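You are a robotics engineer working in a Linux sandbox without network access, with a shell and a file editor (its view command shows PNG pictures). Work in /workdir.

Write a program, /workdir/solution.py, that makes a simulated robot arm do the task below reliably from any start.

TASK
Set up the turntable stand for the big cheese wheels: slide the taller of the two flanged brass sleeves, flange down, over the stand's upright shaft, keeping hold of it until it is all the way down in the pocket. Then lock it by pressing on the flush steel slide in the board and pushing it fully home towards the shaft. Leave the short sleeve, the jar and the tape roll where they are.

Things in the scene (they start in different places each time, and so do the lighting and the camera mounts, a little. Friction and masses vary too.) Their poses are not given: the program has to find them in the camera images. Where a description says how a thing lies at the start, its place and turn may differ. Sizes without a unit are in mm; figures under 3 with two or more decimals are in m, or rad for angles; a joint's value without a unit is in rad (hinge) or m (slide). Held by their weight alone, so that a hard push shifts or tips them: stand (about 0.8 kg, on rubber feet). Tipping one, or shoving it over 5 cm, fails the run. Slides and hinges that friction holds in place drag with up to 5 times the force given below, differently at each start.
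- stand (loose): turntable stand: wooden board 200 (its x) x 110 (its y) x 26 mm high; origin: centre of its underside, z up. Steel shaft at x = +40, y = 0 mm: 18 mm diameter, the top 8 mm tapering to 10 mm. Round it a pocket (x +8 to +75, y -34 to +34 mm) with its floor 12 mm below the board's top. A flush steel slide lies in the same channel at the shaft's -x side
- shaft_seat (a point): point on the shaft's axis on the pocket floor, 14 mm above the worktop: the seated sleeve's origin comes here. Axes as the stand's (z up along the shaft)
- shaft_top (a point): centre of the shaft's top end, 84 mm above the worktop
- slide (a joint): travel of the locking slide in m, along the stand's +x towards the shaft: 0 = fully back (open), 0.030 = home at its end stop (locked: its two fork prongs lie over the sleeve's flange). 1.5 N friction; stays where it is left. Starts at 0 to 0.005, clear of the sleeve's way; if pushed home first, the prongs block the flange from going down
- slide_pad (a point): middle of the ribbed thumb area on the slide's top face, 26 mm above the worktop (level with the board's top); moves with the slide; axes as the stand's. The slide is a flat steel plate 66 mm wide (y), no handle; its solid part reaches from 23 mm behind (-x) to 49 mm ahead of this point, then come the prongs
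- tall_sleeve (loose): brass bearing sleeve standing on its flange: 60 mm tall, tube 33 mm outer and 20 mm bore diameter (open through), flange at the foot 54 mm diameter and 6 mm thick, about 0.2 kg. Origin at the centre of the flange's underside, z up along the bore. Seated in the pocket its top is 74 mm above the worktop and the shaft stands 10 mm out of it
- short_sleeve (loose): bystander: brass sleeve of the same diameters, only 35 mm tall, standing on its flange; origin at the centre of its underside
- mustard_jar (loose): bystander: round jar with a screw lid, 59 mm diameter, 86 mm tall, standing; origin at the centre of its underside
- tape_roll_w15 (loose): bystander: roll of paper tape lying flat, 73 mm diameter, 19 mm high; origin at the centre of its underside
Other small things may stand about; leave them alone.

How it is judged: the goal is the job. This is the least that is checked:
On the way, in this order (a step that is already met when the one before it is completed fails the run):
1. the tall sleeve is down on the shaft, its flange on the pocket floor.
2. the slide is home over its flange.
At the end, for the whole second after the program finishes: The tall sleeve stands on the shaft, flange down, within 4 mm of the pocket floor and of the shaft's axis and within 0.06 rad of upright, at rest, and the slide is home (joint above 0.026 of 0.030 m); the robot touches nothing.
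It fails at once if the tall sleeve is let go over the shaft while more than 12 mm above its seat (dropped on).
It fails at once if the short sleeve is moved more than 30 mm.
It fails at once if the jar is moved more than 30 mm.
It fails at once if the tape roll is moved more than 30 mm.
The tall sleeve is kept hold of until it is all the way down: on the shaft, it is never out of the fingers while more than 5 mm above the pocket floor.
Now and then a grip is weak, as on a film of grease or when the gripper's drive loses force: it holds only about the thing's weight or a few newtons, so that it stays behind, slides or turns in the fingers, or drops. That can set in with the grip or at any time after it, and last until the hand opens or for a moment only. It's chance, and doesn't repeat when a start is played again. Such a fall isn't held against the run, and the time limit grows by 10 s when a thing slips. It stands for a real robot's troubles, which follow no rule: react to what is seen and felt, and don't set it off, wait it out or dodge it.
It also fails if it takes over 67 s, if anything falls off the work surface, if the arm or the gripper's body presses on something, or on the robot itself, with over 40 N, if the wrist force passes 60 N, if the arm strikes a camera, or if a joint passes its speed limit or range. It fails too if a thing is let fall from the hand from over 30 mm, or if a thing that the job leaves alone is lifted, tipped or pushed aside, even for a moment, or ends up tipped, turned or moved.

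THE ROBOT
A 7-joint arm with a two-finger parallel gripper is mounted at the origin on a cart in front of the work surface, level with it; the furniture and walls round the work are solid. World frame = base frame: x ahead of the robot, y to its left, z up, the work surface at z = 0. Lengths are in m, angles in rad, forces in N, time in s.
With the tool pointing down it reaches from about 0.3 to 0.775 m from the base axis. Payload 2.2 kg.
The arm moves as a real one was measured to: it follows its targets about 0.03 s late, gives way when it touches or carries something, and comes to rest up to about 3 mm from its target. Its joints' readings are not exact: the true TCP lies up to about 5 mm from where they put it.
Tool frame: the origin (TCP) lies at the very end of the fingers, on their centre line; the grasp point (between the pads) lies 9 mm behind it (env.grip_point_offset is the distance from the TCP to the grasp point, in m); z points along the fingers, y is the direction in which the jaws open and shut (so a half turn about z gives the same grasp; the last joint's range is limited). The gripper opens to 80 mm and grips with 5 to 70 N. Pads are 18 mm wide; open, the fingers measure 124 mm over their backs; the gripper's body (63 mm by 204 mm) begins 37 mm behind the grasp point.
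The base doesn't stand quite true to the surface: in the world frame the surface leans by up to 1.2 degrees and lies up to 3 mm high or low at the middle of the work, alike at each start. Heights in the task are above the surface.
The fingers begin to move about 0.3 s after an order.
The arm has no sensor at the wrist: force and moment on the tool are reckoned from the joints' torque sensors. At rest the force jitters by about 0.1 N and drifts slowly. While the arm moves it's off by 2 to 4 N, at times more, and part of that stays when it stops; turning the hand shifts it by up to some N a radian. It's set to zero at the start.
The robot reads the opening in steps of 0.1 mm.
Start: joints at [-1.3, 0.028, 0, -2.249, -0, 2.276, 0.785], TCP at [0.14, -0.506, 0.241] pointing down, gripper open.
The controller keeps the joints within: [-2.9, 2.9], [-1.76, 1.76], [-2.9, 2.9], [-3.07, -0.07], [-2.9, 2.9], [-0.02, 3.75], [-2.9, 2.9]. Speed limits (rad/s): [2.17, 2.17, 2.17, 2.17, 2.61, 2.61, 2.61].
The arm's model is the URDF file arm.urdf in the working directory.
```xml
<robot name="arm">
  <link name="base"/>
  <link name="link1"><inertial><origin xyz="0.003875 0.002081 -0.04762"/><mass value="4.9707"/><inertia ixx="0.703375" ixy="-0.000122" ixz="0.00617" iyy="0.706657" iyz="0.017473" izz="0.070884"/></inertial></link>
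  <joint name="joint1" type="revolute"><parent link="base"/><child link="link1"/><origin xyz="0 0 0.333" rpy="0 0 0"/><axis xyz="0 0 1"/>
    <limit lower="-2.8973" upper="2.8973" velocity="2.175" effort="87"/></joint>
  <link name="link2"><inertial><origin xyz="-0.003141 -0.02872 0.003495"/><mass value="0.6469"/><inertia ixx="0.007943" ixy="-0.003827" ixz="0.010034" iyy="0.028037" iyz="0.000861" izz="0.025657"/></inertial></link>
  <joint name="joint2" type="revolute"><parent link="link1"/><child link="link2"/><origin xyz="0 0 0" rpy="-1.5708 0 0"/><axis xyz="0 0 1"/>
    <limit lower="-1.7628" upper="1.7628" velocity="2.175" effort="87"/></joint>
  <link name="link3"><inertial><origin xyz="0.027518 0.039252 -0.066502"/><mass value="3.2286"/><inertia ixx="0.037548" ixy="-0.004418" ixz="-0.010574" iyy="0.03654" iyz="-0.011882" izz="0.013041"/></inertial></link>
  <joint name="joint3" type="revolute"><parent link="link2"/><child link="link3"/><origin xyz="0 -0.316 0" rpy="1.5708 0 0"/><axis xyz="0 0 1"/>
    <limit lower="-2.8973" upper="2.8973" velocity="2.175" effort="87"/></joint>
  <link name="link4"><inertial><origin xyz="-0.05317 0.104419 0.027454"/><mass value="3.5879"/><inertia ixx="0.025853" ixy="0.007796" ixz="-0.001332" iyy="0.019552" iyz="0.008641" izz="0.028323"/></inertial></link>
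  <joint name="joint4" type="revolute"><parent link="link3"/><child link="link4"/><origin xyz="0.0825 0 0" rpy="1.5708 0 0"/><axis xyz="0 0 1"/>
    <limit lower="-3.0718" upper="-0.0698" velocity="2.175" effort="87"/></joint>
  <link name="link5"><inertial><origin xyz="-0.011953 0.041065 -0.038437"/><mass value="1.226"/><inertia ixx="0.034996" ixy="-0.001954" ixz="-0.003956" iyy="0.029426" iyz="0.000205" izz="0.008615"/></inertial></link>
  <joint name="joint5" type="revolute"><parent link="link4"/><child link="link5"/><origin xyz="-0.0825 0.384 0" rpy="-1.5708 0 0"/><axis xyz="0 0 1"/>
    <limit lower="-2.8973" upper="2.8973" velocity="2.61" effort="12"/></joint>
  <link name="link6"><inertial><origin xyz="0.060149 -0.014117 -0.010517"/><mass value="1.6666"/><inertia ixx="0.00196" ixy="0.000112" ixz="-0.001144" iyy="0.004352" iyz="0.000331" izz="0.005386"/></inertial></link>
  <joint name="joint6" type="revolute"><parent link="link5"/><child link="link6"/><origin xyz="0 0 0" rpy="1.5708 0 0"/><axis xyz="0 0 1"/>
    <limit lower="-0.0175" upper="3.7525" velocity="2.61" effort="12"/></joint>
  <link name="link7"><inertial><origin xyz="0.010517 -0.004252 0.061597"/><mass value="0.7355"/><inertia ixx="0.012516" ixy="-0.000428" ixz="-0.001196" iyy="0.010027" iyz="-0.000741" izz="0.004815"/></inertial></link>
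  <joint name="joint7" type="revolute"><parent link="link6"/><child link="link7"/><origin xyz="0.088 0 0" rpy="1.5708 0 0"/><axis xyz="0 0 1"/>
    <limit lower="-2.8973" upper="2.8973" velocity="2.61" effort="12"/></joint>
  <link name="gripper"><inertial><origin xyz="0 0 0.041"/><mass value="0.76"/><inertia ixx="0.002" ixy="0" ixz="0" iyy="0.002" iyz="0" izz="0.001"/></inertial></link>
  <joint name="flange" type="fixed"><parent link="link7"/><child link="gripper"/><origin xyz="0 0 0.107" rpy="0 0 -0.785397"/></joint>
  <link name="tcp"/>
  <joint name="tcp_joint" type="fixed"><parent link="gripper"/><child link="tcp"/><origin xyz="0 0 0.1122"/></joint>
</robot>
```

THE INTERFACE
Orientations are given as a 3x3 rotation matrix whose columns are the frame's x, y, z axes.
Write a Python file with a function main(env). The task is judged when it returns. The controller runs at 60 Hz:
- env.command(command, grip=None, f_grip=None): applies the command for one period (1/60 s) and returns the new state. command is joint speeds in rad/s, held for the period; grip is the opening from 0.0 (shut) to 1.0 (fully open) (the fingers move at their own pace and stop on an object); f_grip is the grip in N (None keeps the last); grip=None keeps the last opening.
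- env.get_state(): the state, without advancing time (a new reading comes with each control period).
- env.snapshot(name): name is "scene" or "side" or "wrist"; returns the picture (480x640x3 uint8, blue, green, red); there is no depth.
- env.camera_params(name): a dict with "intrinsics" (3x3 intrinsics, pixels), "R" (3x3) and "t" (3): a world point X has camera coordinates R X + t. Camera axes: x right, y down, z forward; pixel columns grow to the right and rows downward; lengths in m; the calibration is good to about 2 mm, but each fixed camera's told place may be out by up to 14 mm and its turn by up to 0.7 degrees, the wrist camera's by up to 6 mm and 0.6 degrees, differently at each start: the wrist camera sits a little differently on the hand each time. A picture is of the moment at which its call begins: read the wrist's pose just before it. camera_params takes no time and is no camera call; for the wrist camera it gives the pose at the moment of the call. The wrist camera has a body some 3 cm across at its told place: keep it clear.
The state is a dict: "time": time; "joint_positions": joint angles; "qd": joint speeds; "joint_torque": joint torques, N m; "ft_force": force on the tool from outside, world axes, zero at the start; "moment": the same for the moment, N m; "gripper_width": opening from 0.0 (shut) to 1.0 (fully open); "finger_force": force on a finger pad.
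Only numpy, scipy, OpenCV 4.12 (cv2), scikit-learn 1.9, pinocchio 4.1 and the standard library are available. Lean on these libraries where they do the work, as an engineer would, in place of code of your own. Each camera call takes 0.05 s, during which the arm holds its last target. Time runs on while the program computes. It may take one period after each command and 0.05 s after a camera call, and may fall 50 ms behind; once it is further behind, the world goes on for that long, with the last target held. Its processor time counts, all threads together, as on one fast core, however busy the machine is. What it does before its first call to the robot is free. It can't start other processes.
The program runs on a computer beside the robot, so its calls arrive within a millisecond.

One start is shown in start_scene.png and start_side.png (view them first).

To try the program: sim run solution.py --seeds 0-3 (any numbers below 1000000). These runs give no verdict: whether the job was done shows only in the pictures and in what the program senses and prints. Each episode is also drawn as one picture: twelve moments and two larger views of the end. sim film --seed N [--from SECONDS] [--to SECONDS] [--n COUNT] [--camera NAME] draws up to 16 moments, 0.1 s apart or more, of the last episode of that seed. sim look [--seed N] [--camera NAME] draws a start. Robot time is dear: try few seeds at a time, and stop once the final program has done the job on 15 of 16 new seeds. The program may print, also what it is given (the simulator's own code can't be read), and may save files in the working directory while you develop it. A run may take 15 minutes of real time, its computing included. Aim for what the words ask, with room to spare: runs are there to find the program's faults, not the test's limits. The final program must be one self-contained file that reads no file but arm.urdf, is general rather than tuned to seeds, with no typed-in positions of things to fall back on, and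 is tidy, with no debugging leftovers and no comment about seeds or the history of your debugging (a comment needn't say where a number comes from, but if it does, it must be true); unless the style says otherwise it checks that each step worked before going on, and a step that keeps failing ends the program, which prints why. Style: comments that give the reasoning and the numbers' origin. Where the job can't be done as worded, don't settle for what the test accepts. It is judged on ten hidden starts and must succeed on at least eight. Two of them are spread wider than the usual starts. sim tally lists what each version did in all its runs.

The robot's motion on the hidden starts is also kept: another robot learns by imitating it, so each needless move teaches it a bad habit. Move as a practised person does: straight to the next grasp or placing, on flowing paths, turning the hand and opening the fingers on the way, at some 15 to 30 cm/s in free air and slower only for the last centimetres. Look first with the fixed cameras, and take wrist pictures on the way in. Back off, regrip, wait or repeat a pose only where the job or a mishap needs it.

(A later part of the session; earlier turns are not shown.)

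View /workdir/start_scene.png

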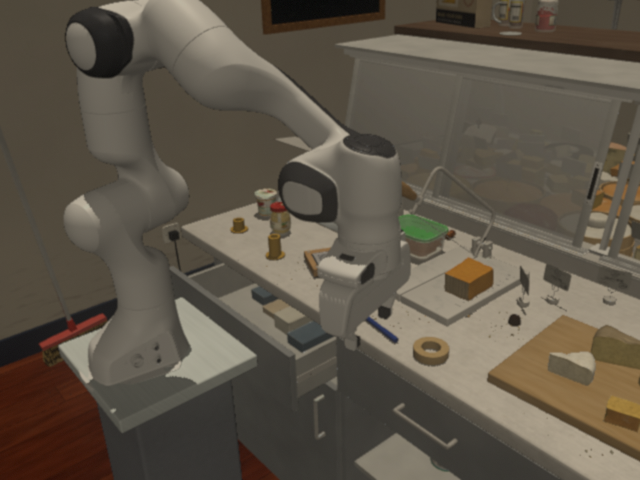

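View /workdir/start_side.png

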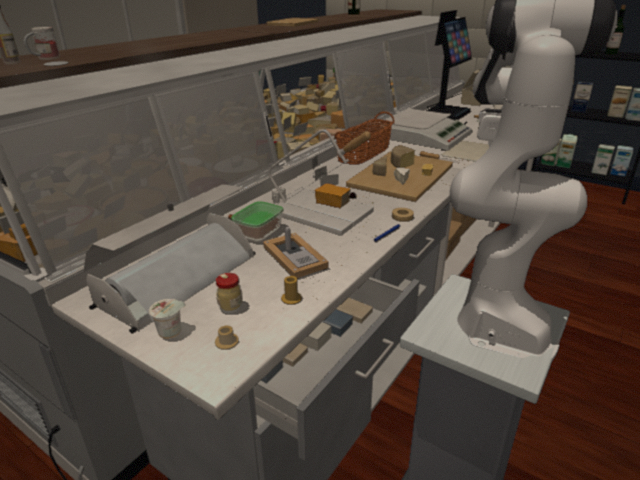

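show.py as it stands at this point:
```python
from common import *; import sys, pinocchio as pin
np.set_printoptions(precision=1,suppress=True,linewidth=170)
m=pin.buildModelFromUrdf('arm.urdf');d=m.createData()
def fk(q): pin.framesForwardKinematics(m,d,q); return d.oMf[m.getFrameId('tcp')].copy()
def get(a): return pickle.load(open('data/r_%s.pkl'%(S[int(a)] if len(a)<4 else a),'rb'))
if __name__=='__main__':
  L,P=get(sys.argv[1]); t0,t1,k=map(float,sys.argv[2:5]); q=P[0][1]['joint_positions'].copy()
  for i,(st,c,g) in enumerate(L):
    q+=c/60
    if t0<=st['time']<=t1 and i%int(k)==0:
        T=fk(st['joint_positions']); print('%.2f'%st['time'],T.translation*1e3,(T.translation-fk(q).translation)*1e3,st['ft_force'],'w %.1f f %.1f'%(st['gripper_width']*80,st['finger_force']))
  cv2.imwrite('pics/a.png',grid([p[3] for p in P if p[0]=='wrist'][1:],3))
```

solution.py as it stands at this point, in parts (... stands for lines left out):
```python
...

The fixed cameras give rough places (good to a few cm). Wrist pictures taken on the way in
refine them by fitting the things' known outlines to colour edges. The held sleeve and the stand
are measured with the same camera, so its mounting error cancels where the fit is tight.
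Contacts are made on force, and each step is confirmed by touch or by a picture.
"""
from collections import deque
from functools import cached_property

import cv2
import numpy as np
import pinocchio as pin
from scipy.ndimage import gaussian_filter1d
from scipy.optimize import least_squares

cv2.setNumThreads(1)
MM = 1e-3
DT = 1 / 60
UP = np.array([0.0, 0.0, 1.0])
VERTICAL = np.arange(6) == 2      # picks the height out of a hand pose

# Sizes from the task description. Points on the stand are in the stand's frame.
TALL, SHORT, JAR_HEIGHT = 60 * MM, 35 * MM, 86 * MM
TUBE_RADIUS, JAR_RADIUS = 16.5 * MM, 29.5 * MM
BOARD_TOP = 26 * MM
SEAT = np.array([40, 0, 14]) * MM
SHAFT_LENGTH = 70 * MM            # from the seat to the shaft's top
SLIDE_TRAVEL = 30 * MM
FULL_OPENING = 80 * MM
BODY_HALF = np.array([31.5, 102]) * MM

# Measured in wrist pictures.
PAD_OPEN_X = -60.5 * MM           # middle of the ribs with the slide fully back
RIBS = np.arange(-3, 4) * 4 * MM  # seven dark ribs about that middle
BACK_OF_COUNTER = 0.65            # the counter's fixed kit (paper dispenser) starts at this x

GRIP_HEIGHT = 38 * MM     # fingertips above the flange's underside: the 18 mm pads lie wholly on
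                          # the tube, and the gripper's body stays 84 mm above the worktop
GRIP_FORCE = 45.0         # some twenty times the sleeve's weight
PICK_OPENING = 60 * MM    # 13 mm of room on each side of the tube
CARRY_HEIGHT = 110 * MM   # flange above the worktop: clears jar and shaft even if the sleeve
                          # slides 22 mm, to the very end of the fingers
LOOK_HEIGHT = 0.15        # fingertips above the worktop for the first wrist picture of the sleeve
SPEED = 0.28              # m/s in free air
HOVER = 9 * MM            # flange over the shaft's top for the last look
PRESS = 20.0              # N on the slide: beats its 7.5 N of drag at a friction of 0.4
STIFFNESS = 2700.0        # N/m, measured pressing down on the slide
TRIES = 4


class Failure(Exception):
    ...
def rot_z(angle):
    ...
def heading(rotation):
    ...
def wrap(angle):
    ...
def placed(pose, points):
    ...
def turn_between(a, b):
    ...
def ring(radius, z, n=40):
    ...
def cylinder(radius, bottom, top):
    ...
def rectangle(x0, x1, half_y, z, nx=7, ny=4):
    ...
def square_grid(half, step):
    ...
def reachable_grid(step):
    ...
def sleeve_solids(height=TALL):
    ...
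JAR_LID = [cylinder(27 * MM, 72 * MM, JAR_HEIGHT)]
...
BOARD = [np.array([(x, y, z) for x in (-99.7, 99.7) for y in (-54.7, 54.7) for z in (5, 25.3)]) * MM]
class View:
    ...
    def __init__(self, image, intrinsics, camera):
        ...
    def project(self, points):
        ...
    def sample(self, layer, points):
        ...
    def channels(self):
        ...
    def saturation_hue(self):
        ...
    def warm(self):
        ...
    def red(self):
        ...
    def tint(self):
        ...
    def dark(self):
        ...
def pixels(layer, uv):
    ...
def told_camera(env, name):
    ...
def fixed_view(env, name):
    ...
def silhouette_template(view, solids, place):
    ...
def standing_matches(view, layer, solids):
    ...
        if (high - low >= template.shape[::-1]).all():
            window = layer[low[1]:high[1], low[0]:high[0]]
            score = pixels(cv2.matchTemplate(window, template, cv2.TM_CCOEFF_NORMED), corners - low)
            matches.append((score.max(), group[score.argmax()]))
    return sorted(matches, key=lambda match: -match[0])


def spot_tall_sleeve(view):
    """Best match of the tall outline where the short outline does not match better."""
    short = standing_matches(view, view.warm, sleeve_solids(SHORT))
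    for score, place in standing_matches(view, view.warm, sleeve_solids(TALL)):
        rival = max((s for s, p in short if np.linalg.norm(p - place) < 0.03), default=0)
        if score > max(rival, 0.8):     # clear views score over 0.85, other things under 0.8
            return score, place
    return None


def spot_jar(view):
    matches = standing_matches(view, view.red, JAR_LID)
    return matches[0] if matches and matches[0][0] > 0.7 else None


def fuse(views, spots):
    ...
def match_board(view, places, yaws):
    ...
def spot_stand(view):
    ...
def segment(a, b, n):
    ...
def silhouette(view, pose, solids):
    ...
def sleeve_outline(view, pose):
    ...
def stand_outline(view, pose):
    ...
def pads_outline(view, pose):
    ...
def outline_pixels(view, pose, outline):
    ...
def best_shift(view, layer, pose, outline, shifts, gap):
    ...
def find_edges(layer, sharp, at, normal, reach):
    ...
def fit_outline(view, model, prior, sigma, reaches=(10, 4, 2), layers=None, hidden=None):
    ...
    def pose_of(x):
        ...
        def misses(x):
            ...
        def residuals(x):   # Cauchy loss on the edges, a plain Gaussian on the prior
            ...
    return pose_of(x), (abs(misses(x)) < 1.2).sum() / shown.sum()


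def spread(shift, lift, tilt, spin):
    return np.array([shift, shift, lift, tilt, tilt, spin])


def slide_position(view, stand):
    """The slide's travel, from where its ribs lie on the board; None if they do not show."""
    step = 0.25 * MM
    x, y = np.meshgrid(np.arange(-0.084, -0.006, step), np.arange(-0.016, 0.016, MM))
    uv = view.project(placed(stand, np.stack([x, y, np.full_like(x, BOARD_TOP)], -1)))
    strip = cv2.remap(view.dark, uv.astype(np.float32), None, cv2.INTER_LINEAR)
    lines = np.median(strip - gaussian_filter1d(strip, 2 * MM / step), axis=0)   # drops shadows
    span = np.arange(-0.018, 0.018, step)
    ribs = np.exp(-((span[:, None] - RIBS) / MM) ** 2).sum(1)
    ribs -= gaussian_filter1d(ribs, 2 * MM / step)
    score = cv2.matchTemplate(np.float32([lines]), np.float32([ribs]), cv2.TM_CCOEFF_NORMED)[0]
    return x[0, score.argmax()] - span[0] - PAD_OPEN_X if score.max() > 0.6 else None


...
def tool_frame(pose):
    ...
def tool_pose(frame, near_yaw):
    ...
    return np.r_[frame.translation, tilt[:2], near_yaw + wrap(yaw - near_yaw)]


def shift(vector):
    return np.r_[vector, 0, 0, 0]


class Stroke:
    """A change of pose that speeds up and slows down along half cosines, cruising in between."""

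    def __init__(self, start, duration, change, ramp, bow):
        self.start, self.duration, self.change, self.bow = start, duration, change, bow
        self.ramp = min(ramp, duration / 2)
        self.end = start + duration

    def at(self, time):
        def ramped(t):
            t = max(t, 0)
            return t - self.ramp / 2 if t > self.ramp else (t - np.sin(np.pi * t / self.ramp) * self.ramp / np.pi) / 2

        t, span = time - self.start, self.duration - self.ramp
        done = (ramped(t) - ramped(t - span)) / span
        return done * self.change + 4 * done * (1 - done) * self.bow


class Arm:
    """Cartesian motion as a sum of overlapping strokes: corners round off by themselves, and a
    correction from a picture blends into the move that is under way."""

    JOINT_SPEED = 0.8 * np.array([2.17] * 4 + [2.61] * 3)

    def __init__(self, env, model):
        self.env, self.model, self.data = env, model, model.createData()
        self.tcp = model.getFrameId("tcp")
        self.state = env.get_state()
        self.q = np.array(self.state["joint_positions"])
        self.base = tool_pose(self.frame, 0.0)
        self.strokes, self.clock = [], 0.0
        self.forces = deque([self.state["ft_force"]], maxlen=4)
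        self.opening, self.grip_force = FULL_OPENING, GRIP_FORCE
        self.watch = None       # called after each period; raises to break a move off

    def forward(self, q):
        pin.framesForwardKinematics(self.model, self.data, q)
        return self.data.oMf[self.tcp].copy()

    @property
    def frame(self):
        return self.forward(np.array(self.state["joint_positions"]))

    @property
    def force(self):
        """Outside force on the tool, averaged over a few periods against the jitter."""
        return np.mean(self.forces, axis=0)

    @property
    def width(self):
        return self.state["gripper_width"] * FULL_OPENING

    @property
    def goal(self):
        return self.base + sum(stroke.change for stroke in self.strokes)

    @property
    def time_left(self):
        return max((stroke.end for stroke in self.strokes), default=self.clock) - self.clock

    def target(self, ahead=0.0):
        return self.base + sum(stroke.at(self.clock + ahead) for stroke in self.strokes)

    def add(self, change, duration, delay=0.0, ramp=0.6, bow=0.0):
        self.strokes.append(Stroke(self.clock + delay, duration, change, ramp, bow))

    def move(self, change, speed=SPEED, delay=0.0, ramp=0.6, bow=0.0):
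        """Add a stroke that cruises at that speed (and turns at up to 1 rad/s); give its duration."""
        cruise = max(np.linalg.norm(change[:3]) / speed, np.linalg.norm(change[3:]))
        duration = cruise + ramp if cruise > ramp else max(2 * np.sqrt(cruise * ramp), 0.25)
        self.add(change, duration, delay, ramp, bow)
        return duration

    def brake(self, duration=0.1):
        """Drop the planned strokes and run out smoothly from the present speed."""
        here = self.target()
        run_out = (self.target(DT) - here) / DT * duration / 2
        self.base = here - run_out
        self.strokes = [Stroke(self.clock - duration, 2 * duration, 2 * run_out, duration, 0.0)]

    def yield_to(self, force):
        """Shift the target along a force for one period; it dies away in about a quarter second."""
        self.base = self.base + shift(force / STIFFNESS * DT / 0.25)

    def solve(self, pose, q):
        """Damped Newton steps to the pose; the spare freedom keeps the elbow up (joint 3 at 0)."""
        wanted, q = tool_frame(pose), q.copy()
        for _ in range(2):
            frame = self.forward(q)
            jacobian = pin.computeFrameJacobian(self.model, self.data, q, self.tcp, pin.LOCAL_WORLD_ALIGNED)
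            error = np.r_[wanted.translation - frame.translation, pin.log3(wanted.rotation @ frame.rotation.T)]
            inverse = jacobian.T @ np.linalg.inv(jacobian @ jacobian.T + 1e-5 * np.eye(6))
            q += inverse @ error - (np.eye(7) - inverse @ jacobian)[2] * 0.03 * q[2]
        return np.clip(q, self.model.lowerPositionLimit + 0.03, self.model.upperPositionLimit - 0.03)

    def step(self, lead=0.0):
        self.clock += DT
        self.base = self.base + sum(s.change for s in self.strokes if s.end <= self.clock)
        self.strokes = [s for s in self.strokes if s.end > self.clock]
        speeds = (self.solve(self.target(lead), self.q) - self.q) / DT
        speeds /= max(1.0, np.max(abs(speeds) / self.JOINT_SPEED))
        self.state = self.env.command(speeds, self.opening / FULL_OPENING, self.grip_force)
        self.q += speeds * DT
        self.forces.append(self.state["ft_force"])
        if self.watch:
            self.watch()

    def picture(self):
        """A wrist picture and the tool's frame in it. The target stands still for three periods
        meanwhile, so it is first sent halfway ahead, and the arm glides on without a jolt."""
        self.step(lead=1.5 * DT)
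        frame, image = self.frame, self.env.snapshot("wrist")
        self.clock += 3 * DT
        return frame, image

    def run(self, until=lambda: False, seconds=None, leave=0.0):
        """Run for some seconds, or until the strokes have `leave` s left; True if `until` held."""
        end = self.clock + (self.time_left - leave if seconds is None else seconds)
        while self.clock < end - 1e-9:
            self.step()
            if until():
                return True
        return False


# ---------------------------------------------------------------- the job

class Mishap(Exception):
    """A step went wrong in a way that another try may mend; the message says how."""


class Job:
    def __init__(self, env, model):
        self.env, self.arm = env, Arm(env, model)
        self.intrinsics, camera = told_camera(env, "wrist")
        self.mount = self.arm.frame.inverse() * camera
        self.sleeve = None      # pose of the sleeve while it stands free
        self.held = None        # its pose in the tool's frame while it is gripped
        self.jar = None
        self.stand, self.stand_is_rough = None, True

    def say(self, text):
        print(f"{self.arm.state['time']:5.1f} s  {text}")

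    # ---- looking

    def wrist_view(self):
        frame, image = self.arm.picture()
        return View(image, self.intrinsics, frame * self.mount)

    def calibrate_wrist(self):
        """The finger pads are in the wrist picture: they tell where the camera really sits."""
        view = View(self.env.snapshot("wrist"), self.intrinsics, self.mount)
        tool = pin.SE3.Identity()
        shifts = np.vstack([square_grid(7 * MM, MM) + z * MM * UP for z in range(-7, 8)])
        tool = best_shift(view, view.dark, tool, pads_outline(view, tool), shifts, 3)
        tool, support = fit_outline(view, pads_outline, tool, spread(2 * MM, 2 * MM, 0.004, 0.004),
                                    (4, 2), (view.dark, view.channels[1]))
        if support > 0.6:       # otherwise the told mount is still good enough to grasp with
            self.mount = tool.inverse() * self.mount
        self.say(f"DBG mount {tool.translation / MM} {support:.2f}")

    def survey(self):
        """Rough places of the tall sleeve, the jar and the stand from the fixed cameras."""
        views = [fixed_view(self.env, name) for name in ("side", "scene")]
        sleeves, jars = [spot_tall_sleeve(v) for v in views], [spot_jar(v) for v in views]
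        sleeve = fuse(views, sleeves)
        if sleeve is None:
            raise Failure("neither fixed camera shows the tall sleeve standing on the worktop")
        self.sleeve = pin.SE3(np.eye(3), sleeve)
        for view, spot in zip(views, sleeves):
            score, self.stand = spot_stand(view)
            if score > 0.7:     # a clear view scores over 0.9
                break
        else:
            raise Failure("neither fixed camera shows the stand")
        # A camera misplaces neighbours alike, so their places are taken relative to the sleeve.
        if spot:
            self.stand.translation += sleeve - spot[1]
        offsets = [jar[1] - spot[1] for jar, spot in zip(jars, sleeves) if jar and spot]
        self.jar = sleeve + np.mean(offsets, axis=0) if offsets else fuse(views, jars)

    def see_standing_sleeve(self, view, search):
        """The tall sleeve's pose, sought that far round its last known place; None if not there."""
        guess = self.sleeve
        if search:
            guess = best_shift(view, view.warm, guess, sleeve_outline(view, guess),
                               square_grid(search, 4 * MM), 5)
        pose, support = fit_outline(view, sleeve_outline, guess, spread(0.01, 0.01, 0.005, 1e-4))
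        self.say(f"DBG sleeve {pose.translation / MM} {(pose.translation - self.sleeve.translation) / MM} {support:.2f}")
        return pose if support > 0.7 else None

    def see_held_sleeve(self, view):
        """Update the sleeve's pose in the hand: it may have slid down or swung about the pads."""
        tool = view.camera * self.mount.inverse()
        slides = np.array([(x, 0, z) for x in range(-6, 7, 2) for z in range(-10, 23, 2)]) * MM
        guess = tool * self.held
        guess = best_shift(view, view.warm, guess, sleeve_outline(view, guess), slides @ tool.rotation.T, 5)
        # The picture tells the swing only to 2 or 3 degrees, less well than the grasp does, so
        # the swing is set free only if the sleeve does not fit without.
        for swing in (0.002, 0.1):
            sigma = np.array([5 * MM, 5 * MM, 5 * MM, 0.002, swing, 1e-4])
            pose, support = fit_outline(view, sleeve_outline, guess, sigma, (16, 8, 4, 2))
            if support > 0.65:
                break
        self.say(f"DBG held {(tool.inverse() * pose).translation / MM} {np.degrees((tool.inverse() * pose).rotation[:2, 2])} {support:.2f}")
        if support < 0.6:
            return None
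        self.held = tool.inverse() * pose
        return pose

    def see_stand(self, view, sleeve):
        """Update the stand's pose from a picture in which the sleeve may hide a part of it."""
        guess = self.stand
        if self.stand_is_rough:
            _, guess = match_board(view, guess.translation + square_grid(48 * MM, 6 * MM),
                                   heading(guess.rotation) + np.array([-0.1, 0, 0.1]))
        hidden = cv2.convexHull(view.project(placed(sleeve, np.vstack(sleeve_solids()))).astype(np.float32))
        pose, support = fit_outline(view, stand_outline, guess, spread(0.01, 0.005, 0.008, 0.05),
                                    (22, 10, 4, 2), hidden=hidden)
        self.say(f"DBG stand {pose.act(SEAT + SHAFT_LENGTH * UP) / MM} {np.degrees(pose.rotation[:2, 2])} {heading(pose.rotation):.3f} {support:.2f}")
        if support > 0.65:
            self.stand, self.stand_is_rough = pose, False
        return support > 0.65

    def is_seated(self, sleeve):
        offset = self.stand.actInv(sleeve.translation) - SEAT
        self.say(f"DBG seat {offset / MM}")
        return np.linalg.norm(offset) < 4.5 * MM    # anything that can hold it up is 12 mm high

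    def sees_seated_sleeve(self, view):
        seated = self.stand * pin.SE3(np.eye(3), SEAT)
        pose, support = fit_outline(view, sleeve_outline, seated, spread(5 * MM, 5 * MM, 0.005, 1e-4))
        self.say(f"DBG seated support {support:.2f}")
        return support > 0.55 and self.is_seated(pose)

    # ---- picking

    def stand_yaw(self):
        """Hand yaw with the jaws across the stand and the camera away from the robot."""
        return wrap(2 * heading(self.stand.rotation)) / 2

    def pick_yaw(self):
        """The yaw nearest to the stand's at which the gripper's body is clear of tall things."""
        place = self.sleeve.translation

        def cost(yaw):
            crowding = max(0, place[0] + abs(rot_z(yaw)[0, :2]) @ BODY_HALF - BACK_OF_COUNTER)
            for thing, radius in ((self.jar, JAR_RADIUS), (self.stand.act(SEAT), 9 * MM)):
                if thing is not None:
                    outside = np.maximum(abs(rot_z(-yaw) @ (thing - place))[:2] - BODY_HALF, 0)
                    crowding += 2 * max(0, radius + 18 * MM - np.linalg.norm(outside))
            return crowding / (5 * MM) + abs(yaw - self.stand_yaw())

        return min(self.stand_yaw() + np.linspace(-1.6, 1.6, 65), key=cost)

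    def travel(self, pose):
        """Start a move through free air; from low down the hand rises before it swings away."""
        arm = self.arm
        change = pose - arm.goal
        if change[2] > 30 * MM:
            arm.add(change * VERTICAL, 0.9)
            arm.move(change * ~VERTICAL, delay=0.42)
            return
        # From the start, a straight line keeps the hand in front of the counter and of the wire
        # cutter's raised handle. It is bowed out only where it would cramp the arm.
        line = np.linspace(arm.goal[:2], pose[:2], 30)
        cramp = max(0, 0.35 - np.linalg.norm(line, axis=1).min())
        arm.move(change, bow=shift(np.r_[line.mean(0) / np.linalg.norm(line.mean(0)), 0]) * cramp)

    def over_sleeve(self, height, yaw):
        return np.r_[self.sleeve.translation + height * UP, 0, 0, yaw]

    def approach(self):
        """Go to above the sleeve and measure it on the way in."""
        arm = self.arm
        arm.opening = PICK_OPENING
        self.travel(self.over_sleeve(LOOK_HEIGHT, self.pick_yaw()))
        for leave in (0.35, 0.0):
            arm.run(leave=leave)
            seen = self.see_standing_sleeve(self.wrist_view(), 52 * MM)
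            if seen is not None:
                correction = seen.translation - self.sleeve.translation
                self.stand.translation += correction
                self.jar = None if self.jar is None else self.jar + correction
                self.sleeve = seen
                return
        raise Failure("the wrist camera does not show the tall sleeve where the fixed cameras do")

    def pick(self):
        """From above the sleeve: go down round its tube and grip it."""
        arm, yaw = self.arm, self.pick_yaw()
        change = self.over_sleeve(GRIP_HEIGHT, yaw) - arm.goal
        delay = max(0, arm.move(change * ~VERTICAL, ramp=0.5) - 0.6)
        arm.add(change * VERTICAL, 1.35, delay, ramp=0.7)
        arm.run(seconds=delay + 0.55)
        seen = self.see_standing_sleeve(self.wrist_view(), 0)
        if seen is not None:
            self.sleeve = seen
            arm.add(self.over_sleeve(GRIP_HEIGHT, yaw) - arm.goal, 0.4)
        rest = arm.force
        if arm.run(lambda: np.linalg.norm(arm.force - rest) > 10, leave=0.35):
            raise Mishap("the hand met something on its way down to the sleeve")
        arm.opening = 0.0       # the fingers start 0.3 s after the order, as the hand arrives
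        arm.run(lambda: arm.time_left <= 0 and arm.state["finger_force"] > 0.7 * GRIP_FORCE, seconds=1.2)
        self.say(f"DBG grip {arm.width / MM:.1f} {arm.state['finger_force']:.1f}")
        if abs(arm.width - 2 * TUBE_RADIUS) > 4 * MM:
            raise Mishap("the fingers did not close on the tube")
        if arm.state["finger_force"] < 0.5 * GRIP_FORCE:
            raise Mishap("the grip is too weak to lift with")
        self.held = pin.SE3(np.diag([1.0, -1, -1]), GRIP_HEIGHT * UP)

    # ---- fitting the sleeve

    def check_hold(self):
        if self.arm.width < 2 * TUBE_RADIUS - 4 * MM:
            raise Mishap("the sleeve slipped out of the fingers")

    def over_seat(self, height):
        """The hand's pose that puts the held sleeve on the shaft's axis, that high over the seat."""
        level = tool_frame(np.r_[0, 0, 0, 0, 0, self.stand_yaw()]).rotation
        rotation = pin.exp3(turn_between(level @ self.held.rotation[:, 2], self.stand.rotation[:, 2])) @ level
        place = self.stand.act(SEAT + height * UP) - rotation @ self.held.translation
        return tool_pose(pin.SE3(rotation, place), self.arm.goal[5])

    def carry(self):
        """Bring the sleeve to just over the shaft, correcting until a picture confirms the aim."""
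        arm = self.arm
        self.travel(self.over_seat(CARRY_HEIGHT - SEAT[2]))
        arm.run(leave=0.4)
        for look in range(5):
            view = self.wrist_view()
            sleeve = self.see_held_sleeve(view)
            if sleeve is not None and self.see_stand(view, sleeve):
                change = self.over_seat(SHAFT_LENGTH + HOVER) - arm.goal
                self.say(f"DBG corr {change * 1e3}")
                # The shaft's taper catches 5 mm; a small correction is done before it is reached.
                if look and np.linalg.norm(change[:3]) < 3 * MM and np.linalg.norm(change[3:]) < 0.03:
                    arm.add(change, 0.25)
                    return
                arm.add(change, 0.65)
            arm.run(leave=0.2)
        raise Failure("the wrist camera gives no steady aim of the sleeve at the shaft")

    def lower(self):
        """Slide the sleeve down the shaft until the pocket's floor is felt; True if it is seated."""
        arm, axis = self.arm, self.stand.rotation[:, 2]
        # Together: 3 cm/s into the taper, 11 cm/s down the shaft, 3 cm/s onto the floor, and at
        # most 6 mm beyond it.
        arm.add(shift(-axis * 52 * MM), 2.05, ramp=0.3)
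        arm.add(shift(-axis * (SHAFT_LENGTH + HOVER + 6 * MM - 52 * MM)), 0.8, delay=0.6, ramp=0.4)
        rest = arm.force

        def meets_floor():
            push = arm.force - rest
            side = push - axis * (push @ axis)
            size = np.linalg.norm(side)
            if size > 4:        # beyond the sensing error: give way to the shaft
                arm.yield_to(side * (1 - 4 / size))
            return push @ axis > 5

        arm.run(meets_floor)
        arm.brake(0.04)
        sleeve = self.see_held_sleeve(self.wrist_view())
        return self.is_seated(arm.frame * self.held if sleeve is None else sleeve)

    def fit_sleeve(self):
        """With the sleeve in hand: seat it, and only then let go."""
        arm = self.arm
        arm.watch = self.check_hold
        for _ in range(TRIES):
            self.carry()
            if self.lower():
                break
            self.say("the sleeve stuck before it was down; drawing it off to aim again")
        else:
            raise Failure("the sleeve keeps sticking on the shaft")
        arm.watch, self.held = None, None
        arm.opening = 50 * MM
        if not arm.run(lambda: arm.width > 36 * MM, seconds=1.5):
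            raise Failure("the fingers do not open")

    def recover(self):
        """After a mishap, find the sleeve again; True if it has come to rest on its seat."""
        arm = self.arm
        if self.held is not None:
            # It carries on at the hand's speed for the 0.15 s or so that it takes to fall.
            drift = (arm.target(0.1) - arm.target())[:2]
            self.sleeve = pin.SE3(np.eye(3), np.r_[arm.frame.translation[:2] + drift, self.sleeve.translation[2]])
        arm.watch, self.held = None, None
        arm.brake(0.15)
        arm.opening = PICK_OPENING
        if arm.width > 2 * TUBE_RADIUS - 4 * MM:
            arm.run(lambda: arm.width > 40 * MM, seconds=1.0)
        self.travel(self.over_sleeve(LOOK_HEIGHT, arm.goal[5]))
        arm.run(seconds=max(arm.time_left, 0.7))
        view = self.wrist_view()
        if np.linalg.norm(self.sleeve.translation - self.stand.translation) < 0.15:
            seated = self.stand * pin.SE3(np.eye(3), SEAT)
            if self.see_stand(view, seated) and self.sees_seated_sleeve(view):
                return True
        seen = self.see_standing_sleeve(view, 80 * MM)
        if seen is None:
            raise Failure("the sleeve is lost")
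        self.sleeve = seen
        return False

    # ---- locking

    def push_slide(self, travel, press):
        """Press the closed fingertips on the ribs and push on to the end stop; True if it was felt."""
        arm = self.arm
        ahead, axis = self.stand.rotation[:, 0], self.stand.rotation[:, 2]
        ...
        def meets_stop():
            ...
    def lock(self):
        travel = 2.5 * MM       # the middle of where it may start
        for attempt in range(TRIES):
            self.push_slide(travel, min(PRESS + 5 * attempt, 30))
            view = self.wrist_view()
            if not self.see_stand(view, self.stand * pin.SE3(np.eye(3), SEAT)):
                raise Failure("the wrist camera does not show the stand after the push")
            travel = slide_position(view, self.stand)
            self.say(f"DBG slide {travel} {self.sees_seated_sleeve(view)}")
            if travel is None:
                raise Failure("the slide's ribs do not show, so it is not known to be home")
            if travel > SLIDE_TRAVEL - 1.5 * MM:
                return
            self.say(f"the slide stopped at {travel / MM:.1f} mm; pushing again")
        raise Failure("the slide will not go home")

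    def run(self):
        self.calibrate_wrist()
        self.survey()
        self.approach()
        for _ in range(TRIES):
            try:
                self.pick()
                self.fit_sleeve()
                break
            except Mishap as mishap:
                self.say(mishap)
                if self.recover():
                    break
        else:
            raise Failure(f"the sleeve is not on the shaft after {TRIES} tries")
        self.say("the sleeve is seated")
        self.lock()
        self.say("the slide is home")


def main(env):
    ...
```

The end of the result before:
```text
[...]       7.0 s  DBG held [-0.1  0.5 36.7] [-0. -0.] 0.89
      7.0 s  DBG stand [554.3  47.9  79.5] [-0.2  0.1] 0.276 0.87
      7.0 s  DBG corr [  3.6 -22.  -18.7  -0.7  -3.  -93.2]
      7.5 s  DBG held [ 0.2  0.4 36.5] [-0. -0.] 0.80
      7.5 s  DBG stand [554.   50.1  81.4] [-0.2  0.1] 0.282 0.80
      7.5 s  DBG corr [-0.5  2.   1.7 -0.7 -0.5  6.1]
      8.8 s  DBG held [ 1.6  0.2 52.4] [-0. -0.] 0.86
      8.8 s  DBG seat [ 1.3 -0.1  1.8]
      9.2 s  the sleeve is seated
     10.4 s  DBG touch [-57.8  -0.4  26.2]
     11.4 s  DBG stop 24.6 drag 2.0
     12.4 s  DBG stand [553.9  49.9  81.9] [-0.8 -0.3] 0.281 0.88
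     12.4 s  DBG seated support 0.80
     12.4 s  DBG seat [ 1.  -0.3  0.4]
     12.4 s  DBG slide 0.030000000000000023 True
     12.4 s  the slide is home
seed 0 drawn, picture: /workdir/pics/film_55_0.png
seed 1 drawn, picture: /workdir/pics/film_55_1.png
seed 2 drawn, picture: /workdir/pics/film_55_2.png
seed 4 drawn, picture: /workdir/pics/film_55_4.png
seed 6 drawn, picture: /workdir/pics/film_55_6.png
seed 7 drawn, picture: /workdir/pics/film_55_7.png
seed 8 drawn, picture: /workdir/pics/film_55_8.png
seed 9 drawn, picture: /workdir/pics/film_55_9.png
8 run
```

```bash
cd /workdir; python -c "
from show import *
cv2.imwrite('pics/a.png',grid([get(a)[1][-1][3] for a in '2467'],2))"
```

View /workdir/pics/a.png

View /workdir/pics/film_55_6.png

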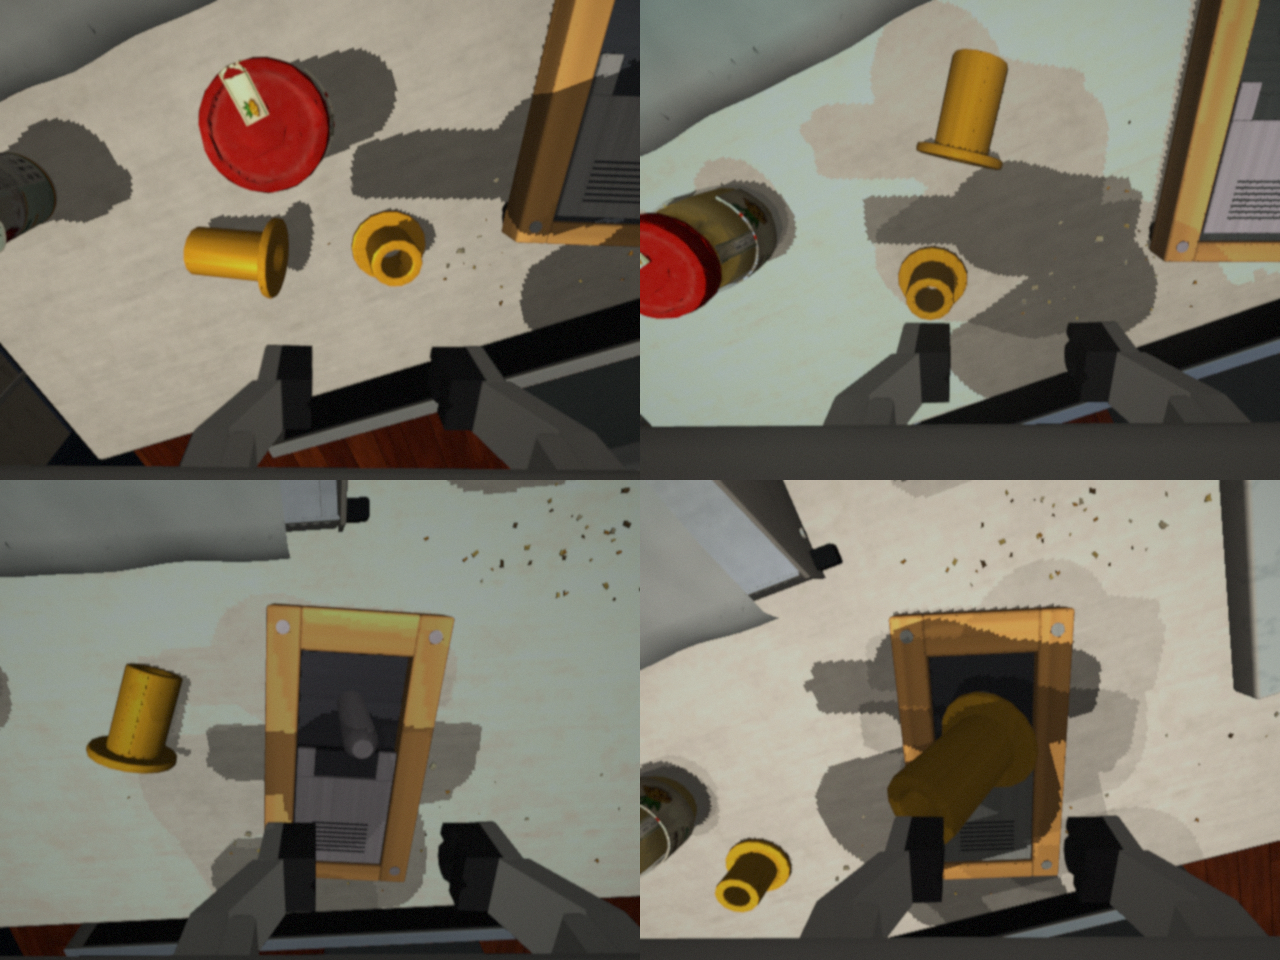

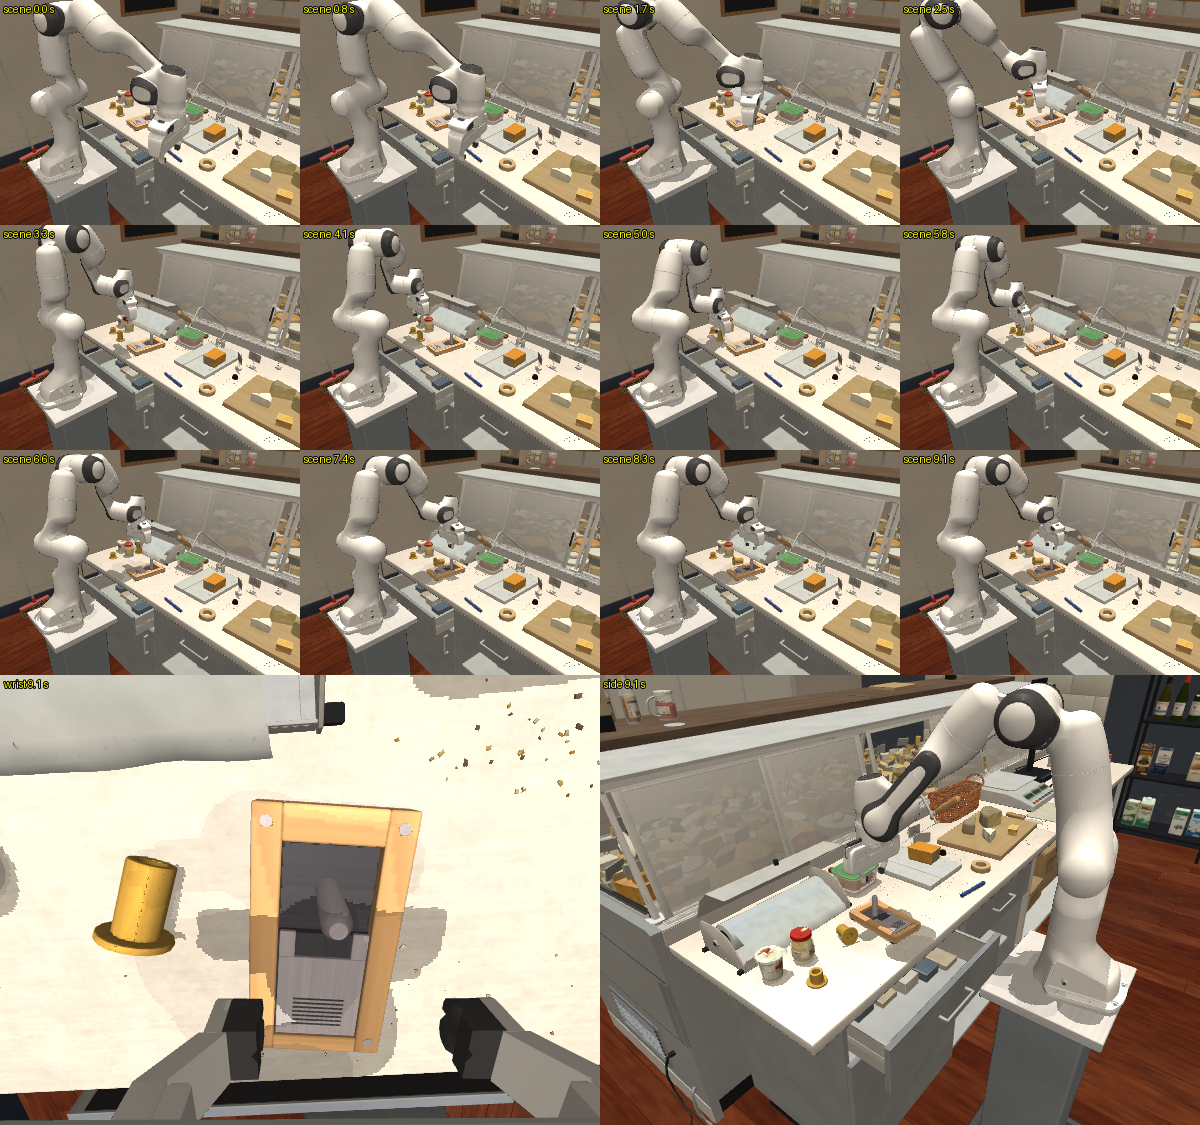

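```bash
cd /workdir; python - <<'E'
s=open('solution.py').read()
def rep(a,b):
    global s
    assert s.count(a)==1,a
    s=s.replace(a,b)
def between(a,b,new):
    global s
    i=s.index(a); j=s.index(b,i); s=s[:i]+new+s[j:]
rep("TUBE_RADIUS, JAR_RADIUS = 16.5 * MM, 29.5 * MM","TUBE_RADIUS, FLANGE_RADIUS, SHAFT_RADIUS, JAR_RADIUS = 16.5 * MM, 27 * MM, 9 * MM, 29.5 * MM")
rep("BODY_HALF = np.array([31.5, 102]) * MM\n","BODY_HALF = np.array([31.5, 102]) * MM\nBODY_SETBACK = 46 * MM            # from the fingertips to the gripper's body\nLYING_TILT = np.pi / 2 + np.arctan((FLANGE_RADIUS - TUBE_RADIUS) / TALL)   # resting on both rims\n")
between("# Measured in wrist pictures.","PAD_OPEN_X","# Measured in pictures.\n")
rep("""BACK_OF_COUNTER = 0.65            # the counter's fixed kit (paper dispenser) starts at this x
""","""# The counter's fittings, which the hand keeps away from:
BACK_OF_COUNTER = 0.65            # the paper dispenser, some 0.12 high, starts at this x
CUTTER_CORNER = (0.42, -0.18)     # the wire cutter, 0.35 high, is beyond this x and right of this y
""")
rep("SPEED = 0.28 ","SEARCH_HEIGHT = 0.20      # the same when looking for a dropped sleeve\nSPEED = 0.28 ")
between("def spot_tall_sleeve","def spot_jar",'''def spot_sleeves(view):
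    """For the tall and the short outline, the best match where the other does not match better."""
    tall, short = (standing_matches(view, view.warm, sleeve_solids(h)) for h in (TALL, SHORT))

    def best(matches, rivals):
        for score, place in matches:
            rival = max((s for s, p in rivals if np.linalg.norm(p - place) < 0.03), default=0)
            if score > max(rival, 0.8):     # clear views score over 0.85, other things up to 0.8
                return score, place
        return None

    return best(tall, short), best(short, tall)


''')
rep("def slide_position(",'''def find_fallen_sleeve(view, around, short_sleeve):
    """Pose of the sleeve standing or lying on the worktop round that point; None if not found."""
    shifts = square_grid(0.22, 4 * MM)
    shifts = shifts[view.sample(view.warm, around + shifts + 15 * MM * UP) > 0.4]
    if short_sleeve is not None:
        shifts = shifts[np.linalg.norm((around + shifts - short_sleeve)[:, :2], axis=1) > 35 * MM]
    if not len(shifts):
        return None
    guesses = [(pin.SE3(np.eye(3), around), spread(0.01, 0.01, 0.005, 1e-4))]
    for azimuth in np.arange(16) * np.pi / 8:
        rotation = rot_z(azimuth) @ pin.exp3(np.array([0, LYING_TILT, 0]))
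        origin = around + 21 * MM * UP - rotation[:, 2] * TALL / 2      # its middle is 21 mm up
        guesses.append((pin.SE3(rotation, origin), np.array([3 * MM, 0.01, 0.01, 0.2, 0.01, 1e-4])))
    fits = [fit_outline(view, sleeve_outline, best_shift(view, view.warm, guess, sleeve_outline(view, guess), shifts, 4), sigma)
            for guess, sigma in guesses]
    pose, support = max(fits, key=lambda fit: fit[1])
    print("DBG fallen", np.round([100 * f[1] for f in fits]), pose.translation / MM, pose.rotation[:, 2] * 100)
    return pose if support > 0.7 else None


def slide_position(''')
rep("class Stroke:",'''def box_points(low, high):
    return np.stack(np.meshgrid(*[np.linspace(a, b, int((b - a) / 0.012) + 2) for a, b in zip(low, high)]), -1).reshape(-1, 3)


def hand_points(camera):
    """Points that fill the opened fingers, the body, the wrist and the camera, in the tool frame."""
    finger = box_points((-9 * MM, PICK_OPENING / 2, -BODY_SETBACK), (9 * MM, PICK_OPENING / 2 + 20 * MM, 0))
    return np.vstack([finger, finger * [1, -1, 1], box_points((*-BODY_HALF, -0.12), (*BODY_HALF, -BODY_SETBACK)),
                      cylinder(0.05, -0.2, -0.12), box_points(camera - 15 * MM, camera + 15 * MM)])


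class Stroke:''')
rep("    def step(self",'''    def trace(self, poses):
        """Follow the poses in thought: the wrist joint's place at each; None if out of reach."""
        q, wrists = self.q, []
        for start, end in zip([self.goal] + poses, poses):
            for pose in np.linspace(start, end, 25):
                q, before = self.solve(pose, q), q
                miss = pin.log6(self.forward(q).actInv(tool_frame(pose))).vector
                if np.linalg.norm(miss) > 0.005 or abs(q - before).max() > 0.3:
                    return None
            wrists.append(self.data.oMi[6].translation.copy())
        return np.array(wrists)

    def step(self''')
rep("""        self.jar = None
        self.stand,""","""        self.jar = self.short_sleeve = None     # places of the bystanders, if they were seen
        self.worktop = 0.0      # its height where the sleeve stood
        self.stand,""")
rep("""        sleeves, jars = [spot_tall_sleeve(v) for v in views], [spot_jar(v) for v in views]
""","""        sleeves, shorts = zip(*map(spot_sleeves, views))
""")
between("        offsets = [jar[1]","    def see_standing_sleeve",'''
        def bystander(spots):
            offsets = [other[1] - own[1] for other, own in zip(spots, sleeves) if other and own]
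            agreed = offsets and np.linalg.norm(offsets[0] - offsets[-1]) < 0.04
            return sleeve + np.mean(offsets, axis=0) if agreed else fuse(views, spots)

        self.jar, self.short_sleeve = bystander([spot_jar(v) for v in views]), bystander(shorts)

''')
rep('"""Rough places of the tall sleeve, the jar and the stand from the fixed cameras."""','"""Rough places of the sleeves, the jar and the stand from the fixed cameras."""')
rep("(self.stand.act(SEAT), 9 * MM)","(self.stand.act(SEAT), SHAFT_RADIUS)")
rep("""                self.jar = None if self.jar is None else self.jar + correction
                self.sleeve = seen
""","""                for place in (self.jar, self.short_sleeve):
                    if place is not None:
                        place += correction
                self.sleeve, self.worktop = seen, seen.translation[2]
""")
rep("""        arm.add(change * VERTICAL, 1.35, delay, ramp=0.7)
        arm.run(seconds=delay + 0.55)
""","""        arm.move(change * VERTICAL, delay=delay, ramp=1.1)
        arm.run(leave=0.78)
""")
between("    def recover(self):","    # ---- locking",'''    # ---- recovering from a slip

    def headroom(self, points, margin):
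        """Least height of the points over the worktop and all that stands within margin of them."""
        x, y, z = points.T
        on_board = (abs(placed(self.stand.inverse(), points))[:, :2] < np.array([0.1, 0.055]) + margin).all(1)
        heights = [on_board * BOARD_TOP, (x > BACK_OF_COUNTER - margin) * 0.12,
                   ((x > CUTTER_CORNER[0] - margin) & (y < CUTTER_CORNER[1] + margin)) * 0.35]
        for place, radius, height in ((self.jar, JAR_RADIUS, JAR_HEIGHT), (self.short_sleeve, FLANGE_RADIUS, SHORT),
                                      (self.stand.act(SEAT), SHAFT_RADIUS, SEAT[2] + SHAFT_LENGTH)):
            if place is not None:
                heights.append((np.hypot(x - place[0], y - place[1]) < radius + margin) * height)
        return np.min(z - self.worktop - np.max(heights, axis=0))

    def plan_righting(self):
        """Hand poses to take a lying sleeve and to put it down nearly upright where it lay.

        The hand grips leaning over the tube's open end and lets go leaning the other way. That
        leaves the sleeve within 30 degrees of upright; it would topple only beyond 48.
        """
        axis, middle = self.sleeve.rotation[:, 2], self.sleeve.act(GRIP_HEIGHT * UP)
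        azimuth, hand = np.arctan2(axis[1], axis[0]), hand_points(self.mount.translation)
        centred = np.arctan2(middle[1], middle[0]) + np.pi / 4      # yaw with the last joint at 0

        def leaning(lean, towards, flip):
            tilt = np.radians(lean) * np.array([-np.sin(towards), np.cos(towards)])
            return np.r_[0, 0, 0, tilt, centred + wrap(towards + flip - centred)]

        for swing, (first, second), flip in product(np.radians([0, 45, -45, 90, -90, 135, -135, 180]),
                                                    ((40, 43), (32, 48), (48, 35), (23, 48)), (0, np.pi)):
            take, put = leaning(first, azimuth, flip), leaning(-second, azimuth + swing, flip)
            take[:3] = middle + tool_frame(take).rotation[:, 2] * self.env.grip_point_offset
            stood = tool_frame(put) * tool_frame(take).actInv(self.sleeve)
            lowest = placed(stood, ring(FLANGE_RADIUS, 0))[:, 2].min()
            put[:3] = np.r_[middle[:2] - stood.translation[:2], self.worktop - lowest]
            if min(self.headroom(placed(tool_frame(pose), hand), 8 * MM) for pose in (take, put)) < 4 * MM:
                continue
            wrists = self.arm.trace([self.raised(take), take, self.raised(take), self.raised(put), put])
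            if wrists is not None and self.headroom(wrists, 0.07) > 0.08:
                return take, put
        raise Failure("the sleeve lies where the hand has no room to stand it up")

    def raised(self, pose):
        return np.where(VERTICAL, self.worktop + SEARCH_HEIGHT, pose)

    def go(self, pose, speed=SPEED):
        """A move that stops if the hand meets something. Turning it shifts the force by some N."""
        arm, rest = self.arm, self.arm.force
        arm.move(pose - arm.goal, speed)
        if arm.run(lambda: np.linalg.norm(arm.force - rest) > 15):
            arm.brake(0.04)
            arm.run()
            raise Failure("the hand met something while standing the sleeve up")

    def stand_sleeve_up(self):
        arm = self.arm
        take, put = self.plan_righting()
        self.say(f"DBG plan {take * 1e3} {put * 1e3}")
        self.go(self.raised(take))
        self.go(take, 0.15)
        arm.opening = 0.0
        arm.run(lambda: arm.state["finger_force"] > 0.7 * GRIP_FORCE, seconds=1.2)
        if abs(arm.width - 2 * TUBE_RADIUS) > 4 * MM:
            raise Mishap("the fingers did not close on the lying sleeve")
        arm.watch = self.check_hold
        for pose in (self.raised(take), self.raised(put), put + shift(10 * MM * UP)):
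            self.go(pose)
        rest = arm.force
        arm.add(shift(-16 * MM * UP), 0.8, ramp=0.2)
        arm.run(lambda: arm.force[2] - rest[2] > 4)

    def look_for_sleeve(self):
        """Let go, rise, and find the sleeve again; True if it has come to rest on its seat."""
        arm = self.arm
        arm.watch = None
        arm.brake(0.15)
        arm.opening = PICK_OPENING
        if arm.width > 2 * TUBE_RADIUS - 4 * MM:
            arm.run(lambda: arm.width > 45 * MM, seconds=1.0)
        self.travel(self.raised(arm.goal * [1, 1, 1, 0, 0, 1]))
        arm.run(seconds=max(arm.time_left, 0.8))
        below, before = np.r_[arm.goal[:2], self.worktop], None
        for _ in range(8):
            view = self.wrist_view()
            if np.linalg.norm(below - self.stand.translation) < 0.15:
                if self.see_stand(view, self.seat) and self.sees_seated_sleeve(view):
                    return True
            found = find_fallen_sleeve(view, below, self.short_sleeve)
            # On its side it may still be rolling, so it has to be seen twice in the same place.
            if found is not None and (found.rotation[2, 2] > 0.9 or before is not None and
                                      np.linalg.norm(found.translation - before.translation) < 1.5 * MM):
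                self.sleeve = found
                return False
            before = found
            arm.run(seconds=0.3)
        raise Failure("the dropped sleeve is not to be seen at rest on the worktop or on its seat")

''')
between("        for _ in range(TRIES):\n            try:","        self.say(\"the sleeve is seated\")",'''        for _ in range(2 * TRIES):
            try:
                if self.sleeve.rotation[2, 2] > 0.9:
                    self.pick()
                    self.fit_sleeve()
                    break
                self.say("the sleeve lies on its side; standing it up")
                self.stand_sleeve_up()
            except Mishap as mishap:
                self.say(mishap)
            if self.look_for_sleeve():
                break
        else:
            raise Failure("the sleeve keeps getting away")
''')
rep("""        seated = self.stand * pin.SE3(np.eye(3), SEAT)
        pose, support = fit_outline(view, sleeve_outline, seated,""","""        pose, support = fit_outline(view, sleeve_outline, self.seat,""")
rep("self.see_stand(view, self.stand * pin.SE3(np.eye(3), SEAT))","self.see_stand(view, self.seat)")
rep("    def say(self",'''    @property
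    def seat(self):
        return self.stand * pin.SE3(np.eye(3), SEAT)

    def say(self''')
rep("arm.watch, self.held = None, None\n        arm.opening = 50","arm.watch = None\n        arm.opening = 50")
rep("from functools import cached_property\n","from functools import cached_property\nfrom itertools import product\n")
open('solution.py','w').write(s)
E
cat > t9.py <<'E'
from show import *; import solution as so, time
class E:
    grip_point_offset=.0088
    def __init__(s,P): s.P=P; s.i=0
    def get_state(s): return s.P[s.i][1]
    def camera_params(s,n): return [p for p in s.P if p[0]==n][0][2]
    def snapshot(s,n): return [p for p in s.P if p[0]==n][0][3]
for a in sys.argv[1:]:
  L,P=get(a); e=E(P); j=so.Job(e,m); j.calibrate_wrist(); j.survey(); j.worktop=-.004
  st=P[-1][1]; T=fk(st['joint_positions']); v=so.View(P[-1][3],j.intrinsics,T*j.mount); j.arm.q=st['joint_positions']; j.arm.base=so.tool_pose(T,0)
  t=time.time(); j.sleeve=so.find_fallen_sleeve(v,np.r_[T.translation[:2],-.004],j.short_sleeve); print(time.time()-t,j.jar*1e3,j.short_sleeve*1e3)
  try: print([x*1e3 for x in j.plan_righting()],time.time()-t)
  except Exception as x: print(repr(x))
E
python t9.py 2 4 6 7
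```

```text
  0.0 s  DBG mount [-4.1  0.6  0.6] 1.00
DBG fallen [ 55.  21.  22.  32. 100.  38.  29.  18.  24.  11.  16.  46.  51.  19.   9.  14.  27.] [493.2 287.2  24.9] [ 36.5  91.3 -18.3]
0.6314709186553955 [577.  275.9   0. ] [475.  271.9   0. ]
Failure('the sleeve lies where the hand has no room to stand it up')
  0.0 s  DBG mount [1.6 0.  5. ] 1.00
DBG fallen [25. 30. 24. 22. 28. 22. 20. 44. 43. 39. 16. 19. 18. 13. 17. 95. 34.] [558.1 182.1  25. ] [ 79.1 -58.4 -18.4]
0.6192398071289062 [568.7 350.3   0. ] [478.7 240.3   0. ]
Failure('the sleeve lies where the hand has no room to stand it up')
  0.0 s  DBG mount [ 0.8  1.8 -3.9] 1.00
DBG fallen [ 27.  77.  14.  20.  18.  19.  18.  27.  46.  32.  18.  19.  29.  17.  18.  36. 100.] [527.3 228.8  25.3] [ 91.3 -37.3 -16.6]
0.8343477249145508 [602. 340.   0.] [498. 392.   0.]
Failure('the sleeve lies where the hand has no room to stand it up')
  0.0 s  DBG mount [ 0.8 -1.8 -1.2] 1.00
DBG fallen [43. 39. 29. 53. 28. 53. 32. 38. 32. 49. 37. 23. 31. 39. 49. 45. 40.] [498.7  37.6  15.4] [ -6.8  98.3 -17.3]
0.7122559547424316 [558.8 276.3   0. ] [474.8 240.3   0. ]
AttributeError("'NoneType' object has no attribute 'rotation'")
```

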